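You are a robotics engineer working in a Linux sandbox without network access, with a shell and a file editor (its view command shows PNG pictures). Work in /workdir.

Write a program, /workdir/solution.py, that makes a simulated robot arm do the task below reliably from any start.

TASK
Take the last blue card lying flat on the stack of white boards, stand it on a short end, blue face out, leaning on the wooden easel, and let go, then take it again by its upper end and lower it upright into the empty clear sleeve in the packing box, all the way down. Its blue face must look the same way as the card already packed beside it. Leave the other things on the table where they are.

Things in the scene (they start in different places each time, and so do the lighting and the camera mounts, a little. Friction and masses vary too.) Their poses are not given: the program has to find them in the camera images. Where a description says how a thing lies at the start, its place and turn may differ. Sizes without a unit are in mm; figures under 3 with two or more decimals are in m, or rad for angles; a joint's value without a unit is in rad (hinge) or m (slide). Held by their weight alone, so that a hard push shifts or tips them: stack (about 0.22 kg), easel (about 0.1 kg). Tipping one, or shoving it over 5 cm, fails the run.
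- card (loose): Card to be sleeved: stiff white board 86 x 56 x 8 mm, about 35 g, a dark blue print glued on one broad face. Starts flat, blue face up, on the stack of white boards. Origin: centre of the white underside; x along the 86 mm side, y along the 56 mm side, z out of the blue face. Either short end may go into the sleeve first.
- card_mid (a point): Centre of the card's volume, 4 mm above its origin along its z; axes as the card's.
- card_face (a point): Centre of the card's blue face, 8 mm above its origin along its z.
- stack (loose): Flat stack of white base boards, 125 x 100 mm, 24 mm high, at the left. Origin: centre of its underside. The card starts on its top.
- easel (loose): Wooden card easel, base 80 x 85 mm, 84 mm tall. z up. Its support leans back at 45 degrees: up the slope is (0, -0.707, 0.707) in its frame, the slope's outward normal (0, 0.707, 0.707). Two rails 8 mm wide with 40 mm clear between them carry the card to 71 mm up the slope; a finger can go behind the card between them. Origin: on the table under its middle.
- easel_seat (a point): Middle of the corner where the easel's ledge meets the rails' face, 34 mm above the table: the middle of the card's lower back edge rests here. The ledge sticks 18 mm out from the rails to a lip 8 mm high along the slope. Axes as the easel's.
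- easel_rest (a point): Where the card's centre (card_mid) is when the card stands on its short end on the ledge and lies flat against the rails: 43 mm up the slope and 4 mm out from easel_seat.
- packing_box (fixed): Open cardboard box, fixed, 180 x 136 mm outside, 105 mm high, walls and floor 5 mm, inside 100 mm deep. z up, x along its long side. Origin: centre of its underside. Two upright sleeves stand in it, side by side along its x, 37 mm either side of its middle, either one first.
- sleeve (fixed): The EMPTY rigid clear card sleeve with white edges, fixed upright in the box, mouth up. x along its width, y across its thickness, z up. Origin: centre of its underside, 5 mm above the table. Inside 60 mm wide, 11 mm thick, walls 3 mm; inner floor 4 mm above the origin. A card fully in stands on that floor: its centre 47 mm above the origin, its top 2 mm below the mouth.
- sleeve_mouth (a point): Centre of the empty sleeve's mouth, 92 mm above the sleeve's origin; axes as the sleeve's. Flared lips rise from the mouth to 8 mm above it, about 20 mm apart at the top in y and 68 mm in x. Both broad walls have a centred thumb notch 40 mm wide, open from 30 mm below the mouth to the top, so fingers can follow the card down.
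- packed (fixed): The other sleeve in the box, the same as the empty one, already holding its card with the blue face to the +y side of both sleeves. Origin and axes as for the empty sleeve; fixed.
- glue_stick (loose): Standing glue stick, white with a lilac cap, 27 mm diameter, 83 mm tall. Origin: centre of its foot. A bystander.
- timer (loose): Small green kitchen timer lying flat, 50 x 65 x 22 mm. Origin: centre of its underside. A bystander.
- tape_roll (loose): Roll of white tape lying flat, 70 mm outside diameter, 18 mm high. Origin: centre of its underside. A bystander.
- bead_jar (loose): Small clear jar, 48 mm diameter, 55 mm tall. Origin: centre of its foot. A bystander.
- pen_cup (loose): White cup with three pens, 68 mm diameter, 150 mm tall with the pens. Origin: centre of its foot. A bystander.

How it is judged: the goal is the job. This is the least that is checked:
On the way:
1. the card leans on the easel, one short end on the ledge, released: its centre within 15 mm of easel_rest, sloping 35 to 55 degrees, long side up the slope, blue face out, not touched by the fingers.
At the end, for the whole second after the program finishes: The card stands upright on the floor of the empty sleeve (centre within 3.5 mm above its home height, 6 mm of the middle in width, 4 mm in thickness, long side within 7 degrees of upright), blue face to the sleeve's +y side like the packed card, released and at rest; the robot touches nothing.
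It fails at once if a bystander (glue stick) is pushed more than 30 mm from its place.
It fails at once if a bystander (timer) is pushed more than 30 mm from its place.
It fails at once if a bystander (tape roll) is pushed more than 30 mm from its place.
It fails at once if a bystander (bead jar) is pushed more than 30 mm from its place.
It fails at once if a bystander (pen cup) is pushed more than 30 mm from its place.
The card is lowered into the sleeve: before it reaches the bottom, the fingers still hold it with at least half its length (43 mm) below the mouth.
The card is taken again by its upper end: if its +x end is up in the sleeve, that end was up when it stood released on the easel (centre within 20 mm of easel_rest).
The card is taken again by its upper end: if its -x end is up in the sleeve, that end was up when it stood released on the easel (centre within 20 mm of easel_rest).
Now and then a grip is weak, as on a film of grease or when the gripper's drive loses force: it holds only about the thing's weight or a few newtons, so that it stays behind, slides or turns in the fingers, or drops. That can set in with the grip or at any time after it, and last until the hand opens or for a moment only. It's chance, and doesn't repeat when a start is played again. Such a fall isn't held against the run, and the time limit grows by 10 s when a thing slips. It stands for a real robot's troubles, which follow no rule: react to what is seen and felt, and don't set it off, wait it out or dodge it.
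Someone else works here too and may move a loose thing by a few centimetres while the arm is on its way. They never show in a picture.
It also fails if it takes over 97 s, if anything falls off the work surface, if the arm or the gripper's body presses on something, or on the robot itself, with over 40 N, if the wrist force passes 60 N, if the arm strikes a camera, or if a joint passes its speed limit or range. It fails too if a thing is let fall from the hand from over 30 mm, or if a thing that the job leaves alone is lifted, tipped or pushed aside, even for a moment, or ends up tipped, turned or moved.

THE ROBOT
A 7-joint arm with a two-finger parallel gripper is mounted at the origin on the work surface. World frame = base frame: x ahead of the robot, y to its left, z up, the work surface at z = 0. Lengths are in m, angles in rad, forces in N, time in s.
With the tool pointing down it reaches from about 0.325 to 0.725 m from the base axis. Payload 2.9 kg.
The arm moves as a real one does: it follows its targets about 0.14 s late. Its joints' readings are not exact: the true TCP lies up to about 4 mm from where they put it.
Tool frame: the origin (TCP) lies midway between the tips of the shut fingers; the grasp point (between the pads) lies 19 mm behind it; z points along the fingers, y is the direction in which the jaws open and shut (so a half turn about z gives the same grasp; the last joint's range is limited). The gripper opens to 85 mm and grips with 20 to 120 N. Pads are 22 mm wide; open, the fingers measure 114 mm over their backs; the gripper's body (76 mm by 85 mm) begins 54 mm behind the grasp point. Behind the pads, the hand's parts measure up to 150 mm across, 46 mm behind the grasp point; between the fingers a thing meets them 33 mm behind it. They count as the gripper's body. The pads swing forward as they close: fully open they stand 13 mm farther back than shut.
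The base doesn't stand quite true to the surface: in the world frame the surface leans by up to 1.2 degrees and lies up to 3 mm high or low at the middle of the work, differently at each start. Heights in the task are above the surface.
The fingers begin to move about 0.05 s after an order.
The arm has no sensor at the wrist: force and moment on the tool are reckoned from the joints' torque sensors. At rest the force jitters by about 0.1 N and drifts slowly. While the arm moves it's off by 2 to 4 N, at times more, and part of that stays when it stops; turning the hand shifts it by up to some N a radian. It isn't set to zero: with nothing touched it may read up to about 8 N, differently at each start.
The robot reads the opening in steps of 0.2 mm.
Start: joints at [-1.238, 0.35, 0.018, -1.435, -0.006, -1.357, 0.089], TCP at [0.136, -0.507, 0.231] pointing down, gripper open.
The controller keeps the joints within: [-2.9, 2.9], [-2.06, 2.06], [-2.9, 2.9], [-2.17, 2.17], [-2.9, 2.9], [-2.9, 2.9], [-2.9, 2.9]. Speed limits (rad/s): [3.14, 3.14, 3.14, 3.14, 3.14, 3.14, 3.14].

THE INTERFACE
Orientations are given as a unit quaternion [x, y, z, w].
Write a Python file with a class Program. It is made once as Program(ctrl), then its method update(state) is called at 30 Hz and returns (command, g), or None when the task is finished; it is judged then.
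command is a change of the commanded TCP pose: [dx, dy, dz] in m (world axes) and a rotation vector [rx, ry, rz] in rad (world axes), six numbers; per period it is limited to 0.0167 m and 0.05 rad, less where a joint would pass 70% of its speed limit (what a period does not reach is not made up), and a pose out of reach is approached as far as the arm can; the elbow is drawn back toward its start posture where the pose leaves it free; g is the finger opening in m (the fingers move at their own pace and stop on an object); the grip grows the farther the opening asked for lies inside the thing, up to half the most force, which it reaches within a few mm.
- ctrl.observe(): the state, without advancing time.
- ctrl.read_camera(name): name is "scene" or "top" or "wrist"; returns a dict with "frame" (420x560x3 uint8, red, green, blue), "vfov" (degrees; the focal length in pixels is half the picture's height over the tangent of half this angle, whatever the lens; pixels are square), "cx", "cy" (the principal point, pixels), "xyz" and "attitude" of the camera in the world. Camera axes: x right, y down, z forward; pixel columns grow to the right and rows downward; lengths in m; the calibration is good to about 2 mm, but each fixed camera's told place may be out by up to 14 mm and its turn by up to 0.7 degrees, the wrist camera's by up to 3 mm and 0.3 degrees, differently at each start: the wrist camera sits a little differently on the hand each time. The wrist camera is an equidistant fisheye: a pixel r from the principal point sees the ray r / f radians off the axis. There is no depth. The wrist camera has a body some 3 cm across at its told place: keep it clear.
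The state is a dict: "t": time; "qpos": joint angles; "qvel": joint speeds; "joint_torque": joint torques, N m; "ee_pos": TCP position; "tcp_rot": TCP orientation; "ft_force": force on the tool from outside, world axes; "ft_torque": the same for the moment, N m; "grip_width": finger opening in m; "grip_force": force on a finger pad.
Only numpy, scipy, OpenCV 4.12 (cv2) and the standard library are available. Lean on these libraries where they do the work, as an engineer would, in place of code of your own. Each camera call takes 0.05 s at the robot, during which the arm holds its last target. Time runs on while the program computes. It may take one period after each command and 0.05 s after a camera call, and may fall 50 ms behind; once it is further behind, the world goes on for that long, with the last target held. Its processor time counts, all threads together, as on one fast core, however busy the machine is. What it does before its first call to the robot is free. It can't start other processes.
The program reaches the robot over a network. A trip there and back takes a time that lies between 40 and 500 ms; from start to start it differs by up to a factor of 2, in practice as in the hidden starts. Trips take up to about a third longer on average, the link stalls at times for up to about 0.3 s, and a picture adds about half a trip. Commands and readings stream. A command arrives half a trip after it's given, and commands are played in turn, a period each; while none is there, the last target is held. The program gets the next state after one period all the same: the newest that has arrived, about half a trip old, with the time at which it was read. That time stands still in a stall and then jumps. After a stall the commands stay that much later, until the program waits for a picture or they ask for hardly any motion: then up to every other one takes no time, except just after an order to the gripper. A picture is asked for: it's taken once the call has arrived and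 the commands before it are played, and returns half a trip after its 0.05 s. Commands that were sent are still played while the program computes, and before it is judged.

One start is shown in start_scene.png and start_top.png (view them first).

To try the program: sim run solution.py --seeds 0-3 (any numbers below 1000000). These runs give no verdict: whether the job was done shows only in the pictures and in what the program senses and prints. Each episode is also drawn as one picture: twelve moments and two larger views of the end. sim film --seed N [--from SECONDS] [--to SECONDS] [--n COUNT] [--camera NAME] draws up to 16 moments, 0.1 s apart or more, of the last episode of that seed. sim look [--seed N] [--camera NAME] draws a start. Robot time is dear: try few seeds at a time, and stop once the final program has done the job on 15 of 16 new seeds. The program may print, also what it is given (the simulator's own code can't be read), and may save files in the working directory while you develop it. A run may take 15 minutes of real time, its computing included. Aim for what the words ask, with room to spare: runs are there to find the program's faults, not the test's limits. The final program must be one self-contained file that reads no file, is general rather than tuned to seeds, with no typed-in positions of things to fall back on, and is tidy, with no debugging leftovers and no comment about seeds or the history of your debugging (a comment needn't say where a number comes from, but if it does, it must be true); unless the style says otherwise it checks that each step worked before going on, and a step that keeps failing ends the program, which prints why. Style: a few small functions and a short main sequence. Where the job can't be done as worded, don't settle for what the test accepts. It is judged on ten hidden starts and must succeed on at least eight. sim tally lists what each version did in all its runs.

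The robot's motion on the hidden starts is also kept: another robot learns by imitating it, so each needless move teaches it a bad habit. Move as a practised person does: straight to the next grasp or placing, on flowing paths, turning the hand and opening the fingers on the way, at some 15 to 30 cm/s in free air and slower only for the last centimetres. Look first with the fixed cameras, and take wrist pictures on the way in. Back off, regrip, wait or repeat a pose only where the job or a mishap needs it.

View /workdir/start_scene.png

View /workdir/start_top.png

```bash
cd /workdir; ls -la; sim --help; sim run --help; sim look --help; sim film --help; nproc; python3 -c "import cv2,scipy,numpy;print(cv2.__version__,scipy.__version__,numpy.__version__)"; pip list 2>/dev/null
```

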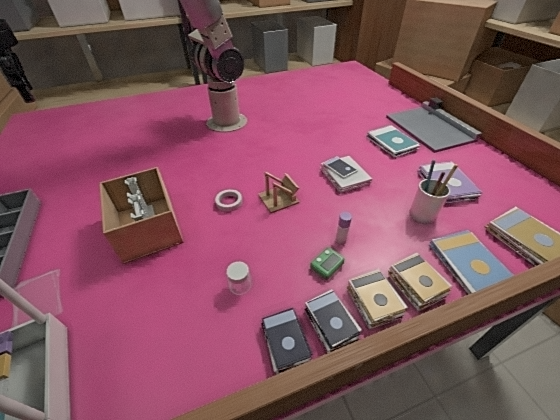

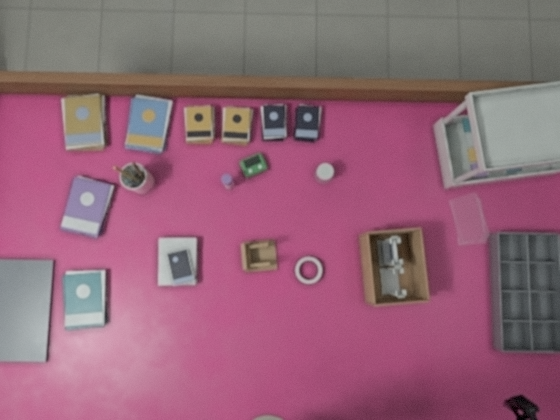

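```text
total 672
drwxr-xr-x  3 agent agent   4096 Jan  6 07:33 .
drwxr-xr-x 23 root  root    4096 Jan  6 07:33 ..
drwxr-xr-x  2 agent agent   4096 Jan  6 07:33 pics
-rw-r--r--  1 agent agent 376194 Jan  1  1970 start_scene.png
-rw-r--r--  1 agent agent 296741 Jan  1  1970 start_top.png
usage: sim [-h] {run,look,film,tally} ...

positional arguments:
  {run,look,film,tally}

options:
  -h, --help            show this help message and exit
usage: sim run [-h] [--seeds SEEDS] [--film] program

positional arguments:
  program

options:
  -h, --help     show this help message and exit
  --seeds SEEDS
  --film
usage: sim look [-h] [--seed SEED] [--camera CAMERA]

options:
  -h, --help       show this help message and exit
  --seed SEED
  --camera CAMERA
usage: sim film [-h] [--seed SEED] [--from START] [--to STOP] [--n N]
                [--camera CAMERA]

options:
  -h, --help       show this help message and exit
  --seed SEED
  --from START
  --to STOP
  --n N
  --camera CAMERA
4
4.12.0 1.16.1 2.3.5
```

```bash
cd /workdir; for s in 1 2 3; do for c in scene top wrist; do sim look --seed $s --camera $c; done; done; ls pics; sim tally
```

```text
picture: /workdir/pics/look_1.png
picture: /workdir/pics/look_2.png
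picture: /workdir/pics/look_3.png
picture: /workdir/pics/look_4.png
picture: /workdir/pics/look_5.png
picture: /workdir/pics/look_6.png
picture: /workdir/pics/look_7.png
picture: /workdir/pics/look_8.png
picture: /workdir/pics/look_9.png
look_1.png
look_2.png
look_3.png
look_4.png
look_5.png
look_6.png
look_7.png
look_8.png
look_9.png
no runs yet
```

```bash
cd /workdir; python3 -c "
import cv2,numpy as np
im=[cv2.imread(f'pics/look_{i}.png') for i in range(1,10)]
print([i.shape for i in im])
cv2.imwrite('m.png',np.vstack([np.hstack(im[i:i+3]) for i in (0,3,6)]))"
```

View /workdir/m.png

```text
[(420, 560, 3), (420, 560, 3), (420, 560, 3), (420, 560, 3), (420, 560, 3), (420, 560, 3), (420, 560, 3), (420, 560, 3), (420, 560, 3)]
```

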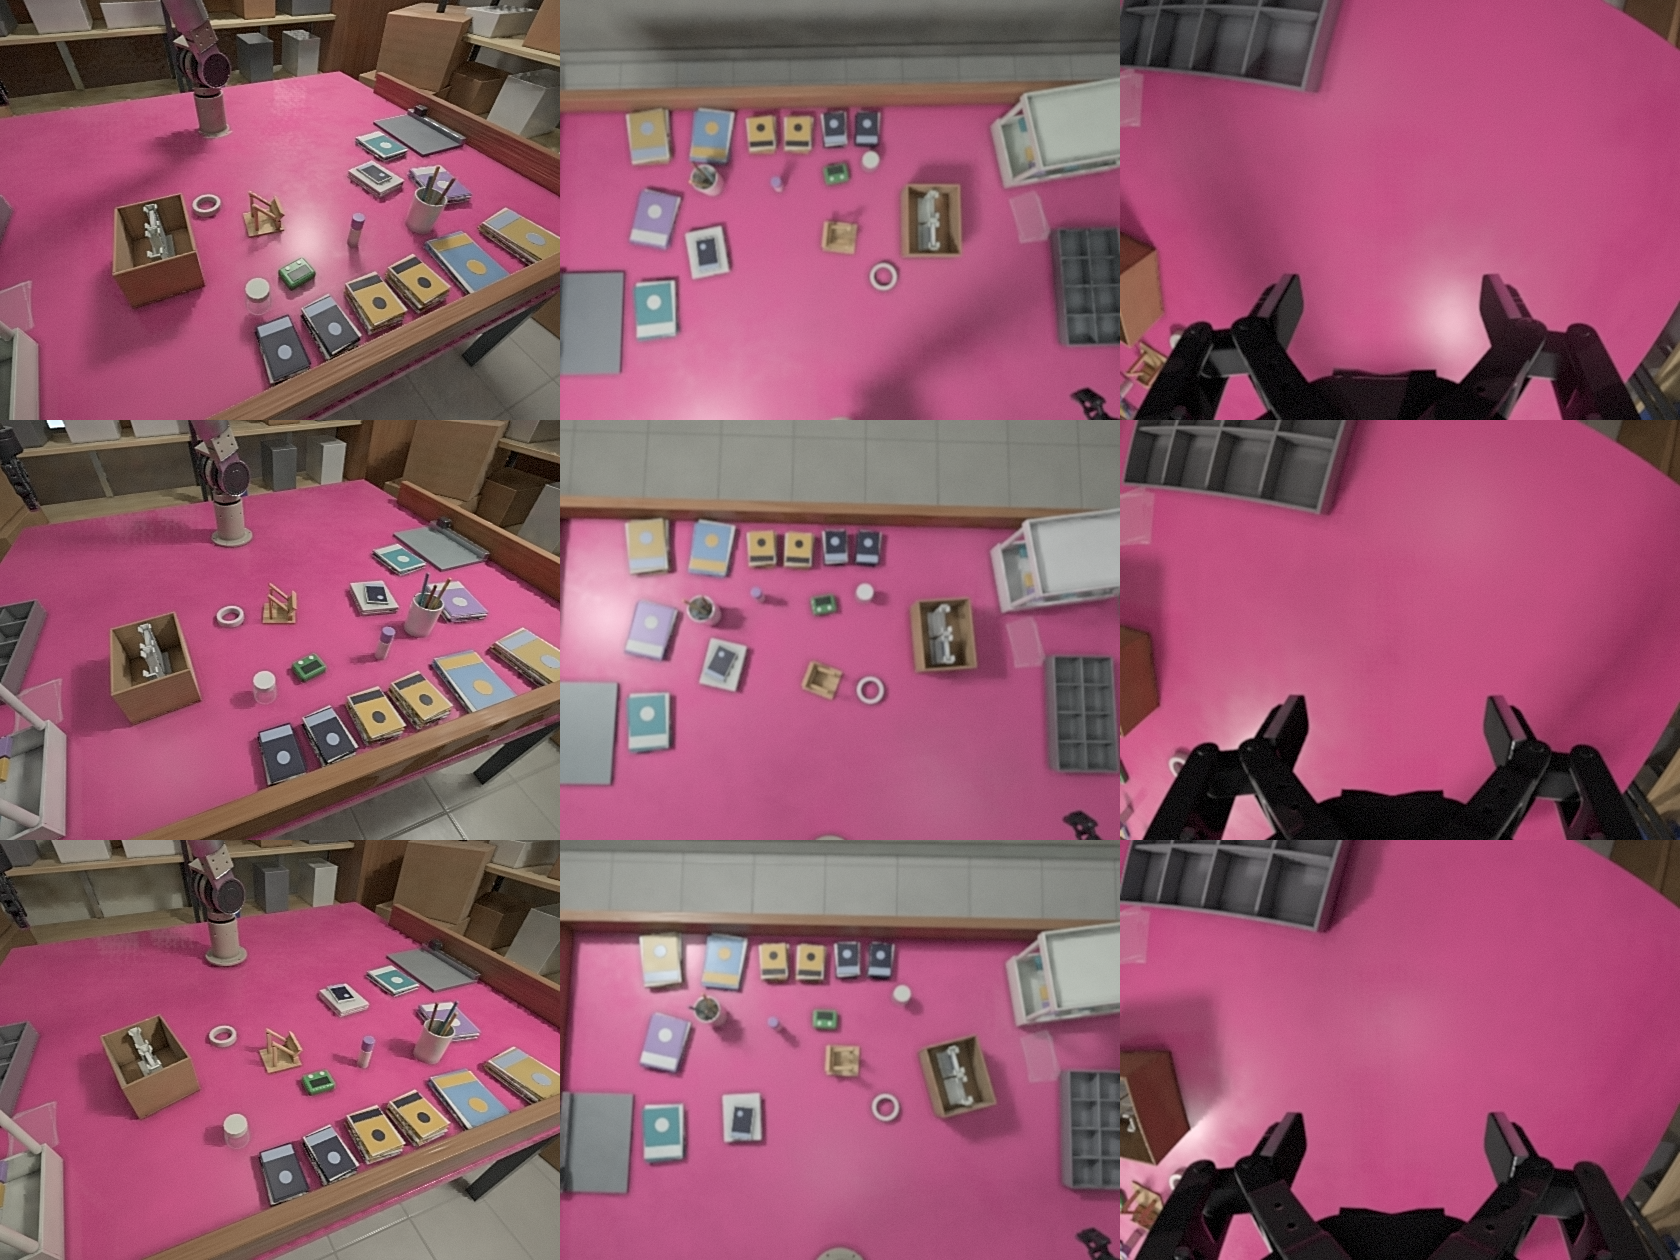

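```bash
mkdir -p /workdir/dev/d; cd /workdir; cat > dev/ex0.py <<'E'
import numpy as np, pickle, time
from scipy.spatial.transform import Rotation as R
class Program:
    def __init__(s,c):
        s.c=c; s.g=s.main(); s.log=[]; s.pics=[]
    def update(s,st):
        s.st=st; s.log.append(dict(st))
        try: return next(s.g)
        except StopIteration:
            pickle.dump((s.log,s.pics),open('/workdir/dev/d/ex0.pkl','wb')); return None
    def pic(s,n):
        p=s.c.read_camera(n); st=s.c.observe(); s.pics.append((n,p,st))
        print(n,{k:(np.round(v,4) if k!='frame' else 0) for k,v in p.items()},st['t'],np.round(st['ee_pos'],4),np.round(st['tcp_rot'],4),np.round(st['qpos'],2))
    def go(s,p,r,T,g=0.085):
        p0,r0=s.p.copy(),s.r; n=int(T*30); rv=(r*r0.inv()).as_rotvec()
        for i in range(1,n+1):
            u=i/n; u=u*u*(3-2*u); pp=p0+(np.array(p)-p0)*u; rr=R.from_rotvec(rv*u)*r0
            s.log[-1]['cmd']=(pp,rr.as_quat())
            c=np.r_[pp-s.p,(rr*s.r.inv()).as_rotvec()]; s.p,s.r=pp,rr
            yield c,g
        for i in range(12): yield np.zeros(6),g
    def main(s):
        s.p=np.array(s.st['ee_pos']); s.r=R.from_quat(s.st['tcp_rot']); print(s.st, s.r.as_matrix())
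        for n in ('top','scene','wrist'): s.pic(n)
        M=s.r.as_matrix(); yaw=np.arctan2(M[1,0],M[0,0]); print(yaw)
        r0=R.from_euler('z',1.238+.089)*s.r
        yield from s.go([.47,-.27,.2],r0,2); s.pic('wrist')
        yield from s.go([.47,-.27,.15],r0,1,0.008); s.pic('wrist')
        yield from s.go([.44,0,.15],r0,2); s.pic('wrist')
        yield from s.go([.44,-.05,.15],R.from_euler('x',.78)*r0,2,.03); s.pic('wrist')
        yield from s.go([.46,.08,.16],R.from_euler('x',-.78)*R.from_euler('z',-1.57)*r0,3,.056); s.pic('wrist')
        yield from s.go([.44,.3,.12],r0,3); s.pic('wrist'); s.pic('scene'); s.pic('top')
E
sim run dev/ex0.py --seeds 1
```

```text
seed 1: ran (22.63 s)
  peaks (forces smoothed over 0.04 s; joint_speed as a share of its limit): {'wrist_N': 1.66, 'joint_speed': 0.73}
  printed:
    {'t': 0.0, 'qpos': array([-1.24219096e+00,  3.54975575e-01,  2.22569136e-02, -1.44140218e+00,
           -9.96885183e-04, -1.35764675e+00,  9.12575566e-02]), 'qvel': array([-0.00400869, -0.00012146, -0.00128944,  0.00149612, -0.0011117 ,
            0.0009531 ,  0.00035302]), 'joint_torque': array([ 9.75051091e-01, -2.41348135e+01, -9.21370001e-01,  1.18796483e+01,
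           -9.14555697e-01, -3.90712829e-01, -1.11588327e-02]), 'ee_pos': array([ 0.13647374, -0.50413761,  0.22556021]), 'tcp_rot': array([ 0.79233059, -0.61005136, -0.00340486, -0.00616195]), 'ft_force': array([-0.36769268, -2.78730836, -0.59939098]), 'ft_torque': array([-0.02055031,  0.00148523, -0.02061572]), 'grip_force': 0.0, 'grip_width': 0.085324} [[ 0.25565148 -0.96676668  0.00212267]
     [-0.96668276 -0.25559873  0.01391889]
     [-0.01291377 -0.00561033 -0.99990087]]
    top {'frame': 0, 'vfov': np.float64(49.3661), 'cx': np.float64(276.5887), 'cy': np.float64(213.932), 'xyz': array([0.4593, 0.0101, 1.238 ]), 'attitude': array([-0.6988,  0.7133, -0.0364,  0.0398])} 0.35 [ 0.1364 -0.5042  0.2258] [ 0.7923 -0.6101 -0.0032 -0.006 ] [-1.24  0.35  0.02 -1.44 -0.   -1.36  0.09]
    scene {'frame': 0, 'vfov': np.float64(70.7354), 'cx': np.float64(278.7292), 'cy': np.float64(206.5061), 'xyz': array([ 1.0455, -0.1853,  0.495 ]), 'attitude': array([ 0.757 ,  0.5009, -0.2306, -0.3505])} 0.8917 [ 0.1364 -0.5042  0.2258] [ 0.7923 -0.6101 -0.0033 -0.006 ] [-1.24  0.35  0.02 -1.44 -0.   -1.36  0.09]
    wrist {'frame': 0, 'vfov': np.float64(65.7065), 'cx': np.float64(280.5888), 'cy': np.float64(210.7703), 'xyz': array([ 0.1532, -0.5854,  0.3678]), 'attitude': array([-0.1281,  0.9775,  0.1664, -0.0191])} 1.3917 [ 0.1364 -0.5042  0.2258] [ 0.7923 -0.6101 -0.0033 -0.006 ] [-1.24  0.35  0.02 -1.44 -0.   -1.36  0.09]
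    -1.31225275530564
    wrist {'frame': 0, 'vfov': np.float64(65.7065), 'cx': np.float64(280.5888), 'cy': np.float64(210.7703), 'xyz': array([ 0.5471, -0.2813,  0.3487]), 'attitude': array([ 0.7008, -0.6946, -0.1132,  0.1167])} 4.4 [ 0.4679 -0.2745  0.2058] [ 1.0e+00  7.6e-03 -1.0e-03  2.0e-04] [-0.64  0.37  0.27 -1.48 -0.1  -1.31 -0.38]
    wrist {'frame': 0, 'vfov': np.float64(65.7065), 'cx': np.float64(280.5888), 'cy': np.float64(210.7703), 'xyz': array([ 0.5501, -0.2743,  0.2978]), 'attitude': array([ 0.7049, -0.6905, -0.1139,  0.1156])} 6.3 [ 0.4695 -0.27    0.1542] [ 0.9999  0.0115 -0.0012 -0.0017] [-0.56  0.42  0.16 -1.54 -0.07 -1.19 -0.41]
    wrist {'frame': 0, 'vfov': np.float64(65.7065), 'cx': np.float64(280.5888), 'cy': np.float64(210.7703), 'xyz': array([ 0.5191, -0.0054,  0.299 ]), 'attitude': array([ 0.7041, -0.6915, -0.1129,  0.1154])} 9.2917 [ 0.4378 -0.0032  0.1559] [ 1.0e+00  8.7e-03 -3.0e-04  2.0e-04] [-0.    0.2   0.11 -1.84 -0.02 -1.1   0.1 ]
    wrist {'frame': 0, 'vfov': np.float64(65.7065), 'cx': np.float64(280.5888), 'cy': np.float64(210.7703), 'xyz': array([ 0.521 , -0.1551,  0.2563]), 'attitude': array([ 0.696 , -0.5958, -0.3666, -0.1619])} 12.2333 [ 0.4403 -0.0526  0.1562] [ 0.9245  0.0086  0.0042 -0.3811] [-0.58  0.47  0.12 -1.63  0.63 -1.47 -0.69]
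    wrist {'frame': 0, 'vfov': np.float64(65.7065), 'cx': np.float64(280.5888), 'cy': np.float64(210.7703), 'xyz': array([0.4523, 0.1035, 0.326 ]), 'attitude': array([-0.0461,  0.9792, -0.1976,  0.0019])} 16.2167 [0.4573 0.0702 0.1648] [ 0.6928 -0.6291  0.2563  0.2422] [ 0.54  0.45  0.12 -1.76 -0.65 -1.42  2.39]
    wrist {'frame': 0, 'vfov': np.float64(65.7065), 'cx': np.float64(280.5888), 'cy': np.float64(210.7703), 'xyz': array([0.5277, 0.2853, 0.2624]), 'attitude': array([ 0.7235, -0.6632, -0.1489,  0.1201])} 20.1667 [0.4378 0.2904 0.1246] [ 0.9985  0.038  -0.0297 -0.027 ] [ 0.45  0.42  0.23 -1.62 -0.02 -1.13  0.59]
    scene {'frame': 0, 'vfov': np.float64(70.7354), 'cx': np.float64(278.7292), 'cy': np.float64(206.5061), 'xyz': array([ 1.0455, -0.1853,  0.495 ]), 'attitude': array([ 0.757 ,  0.5009, -0.2306, -0.3505])} 20.7083 [0.4377 0.2905 0.1245] [ 0.9985  0.038  -0.0298 -0.0269] [ 0.45  0.42  0.23 -1.62 -0.02 -1.13  0.59]
    top {'frame': 0, 'vfov': np.float64(49.3661), 'cx': np.float64(276.5887), 'cy': np.float64(213.932), 'xyz': array([0.4593, 0.0101, 1.238 ]), 'attitude': array([-0.6988,  0.7133, -0.0364,  0.0398])} 21.1583 [0.4377 0.2905 0.1246] [ 0.9985  0.0379 -0.0298 -0.0269] [ 0.45  0.42  0.23 -1.62 -0.02 -1.13  0.59]
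seed 1 drawn, picture: /workdir/pics/film_1_1.png
1 run
```

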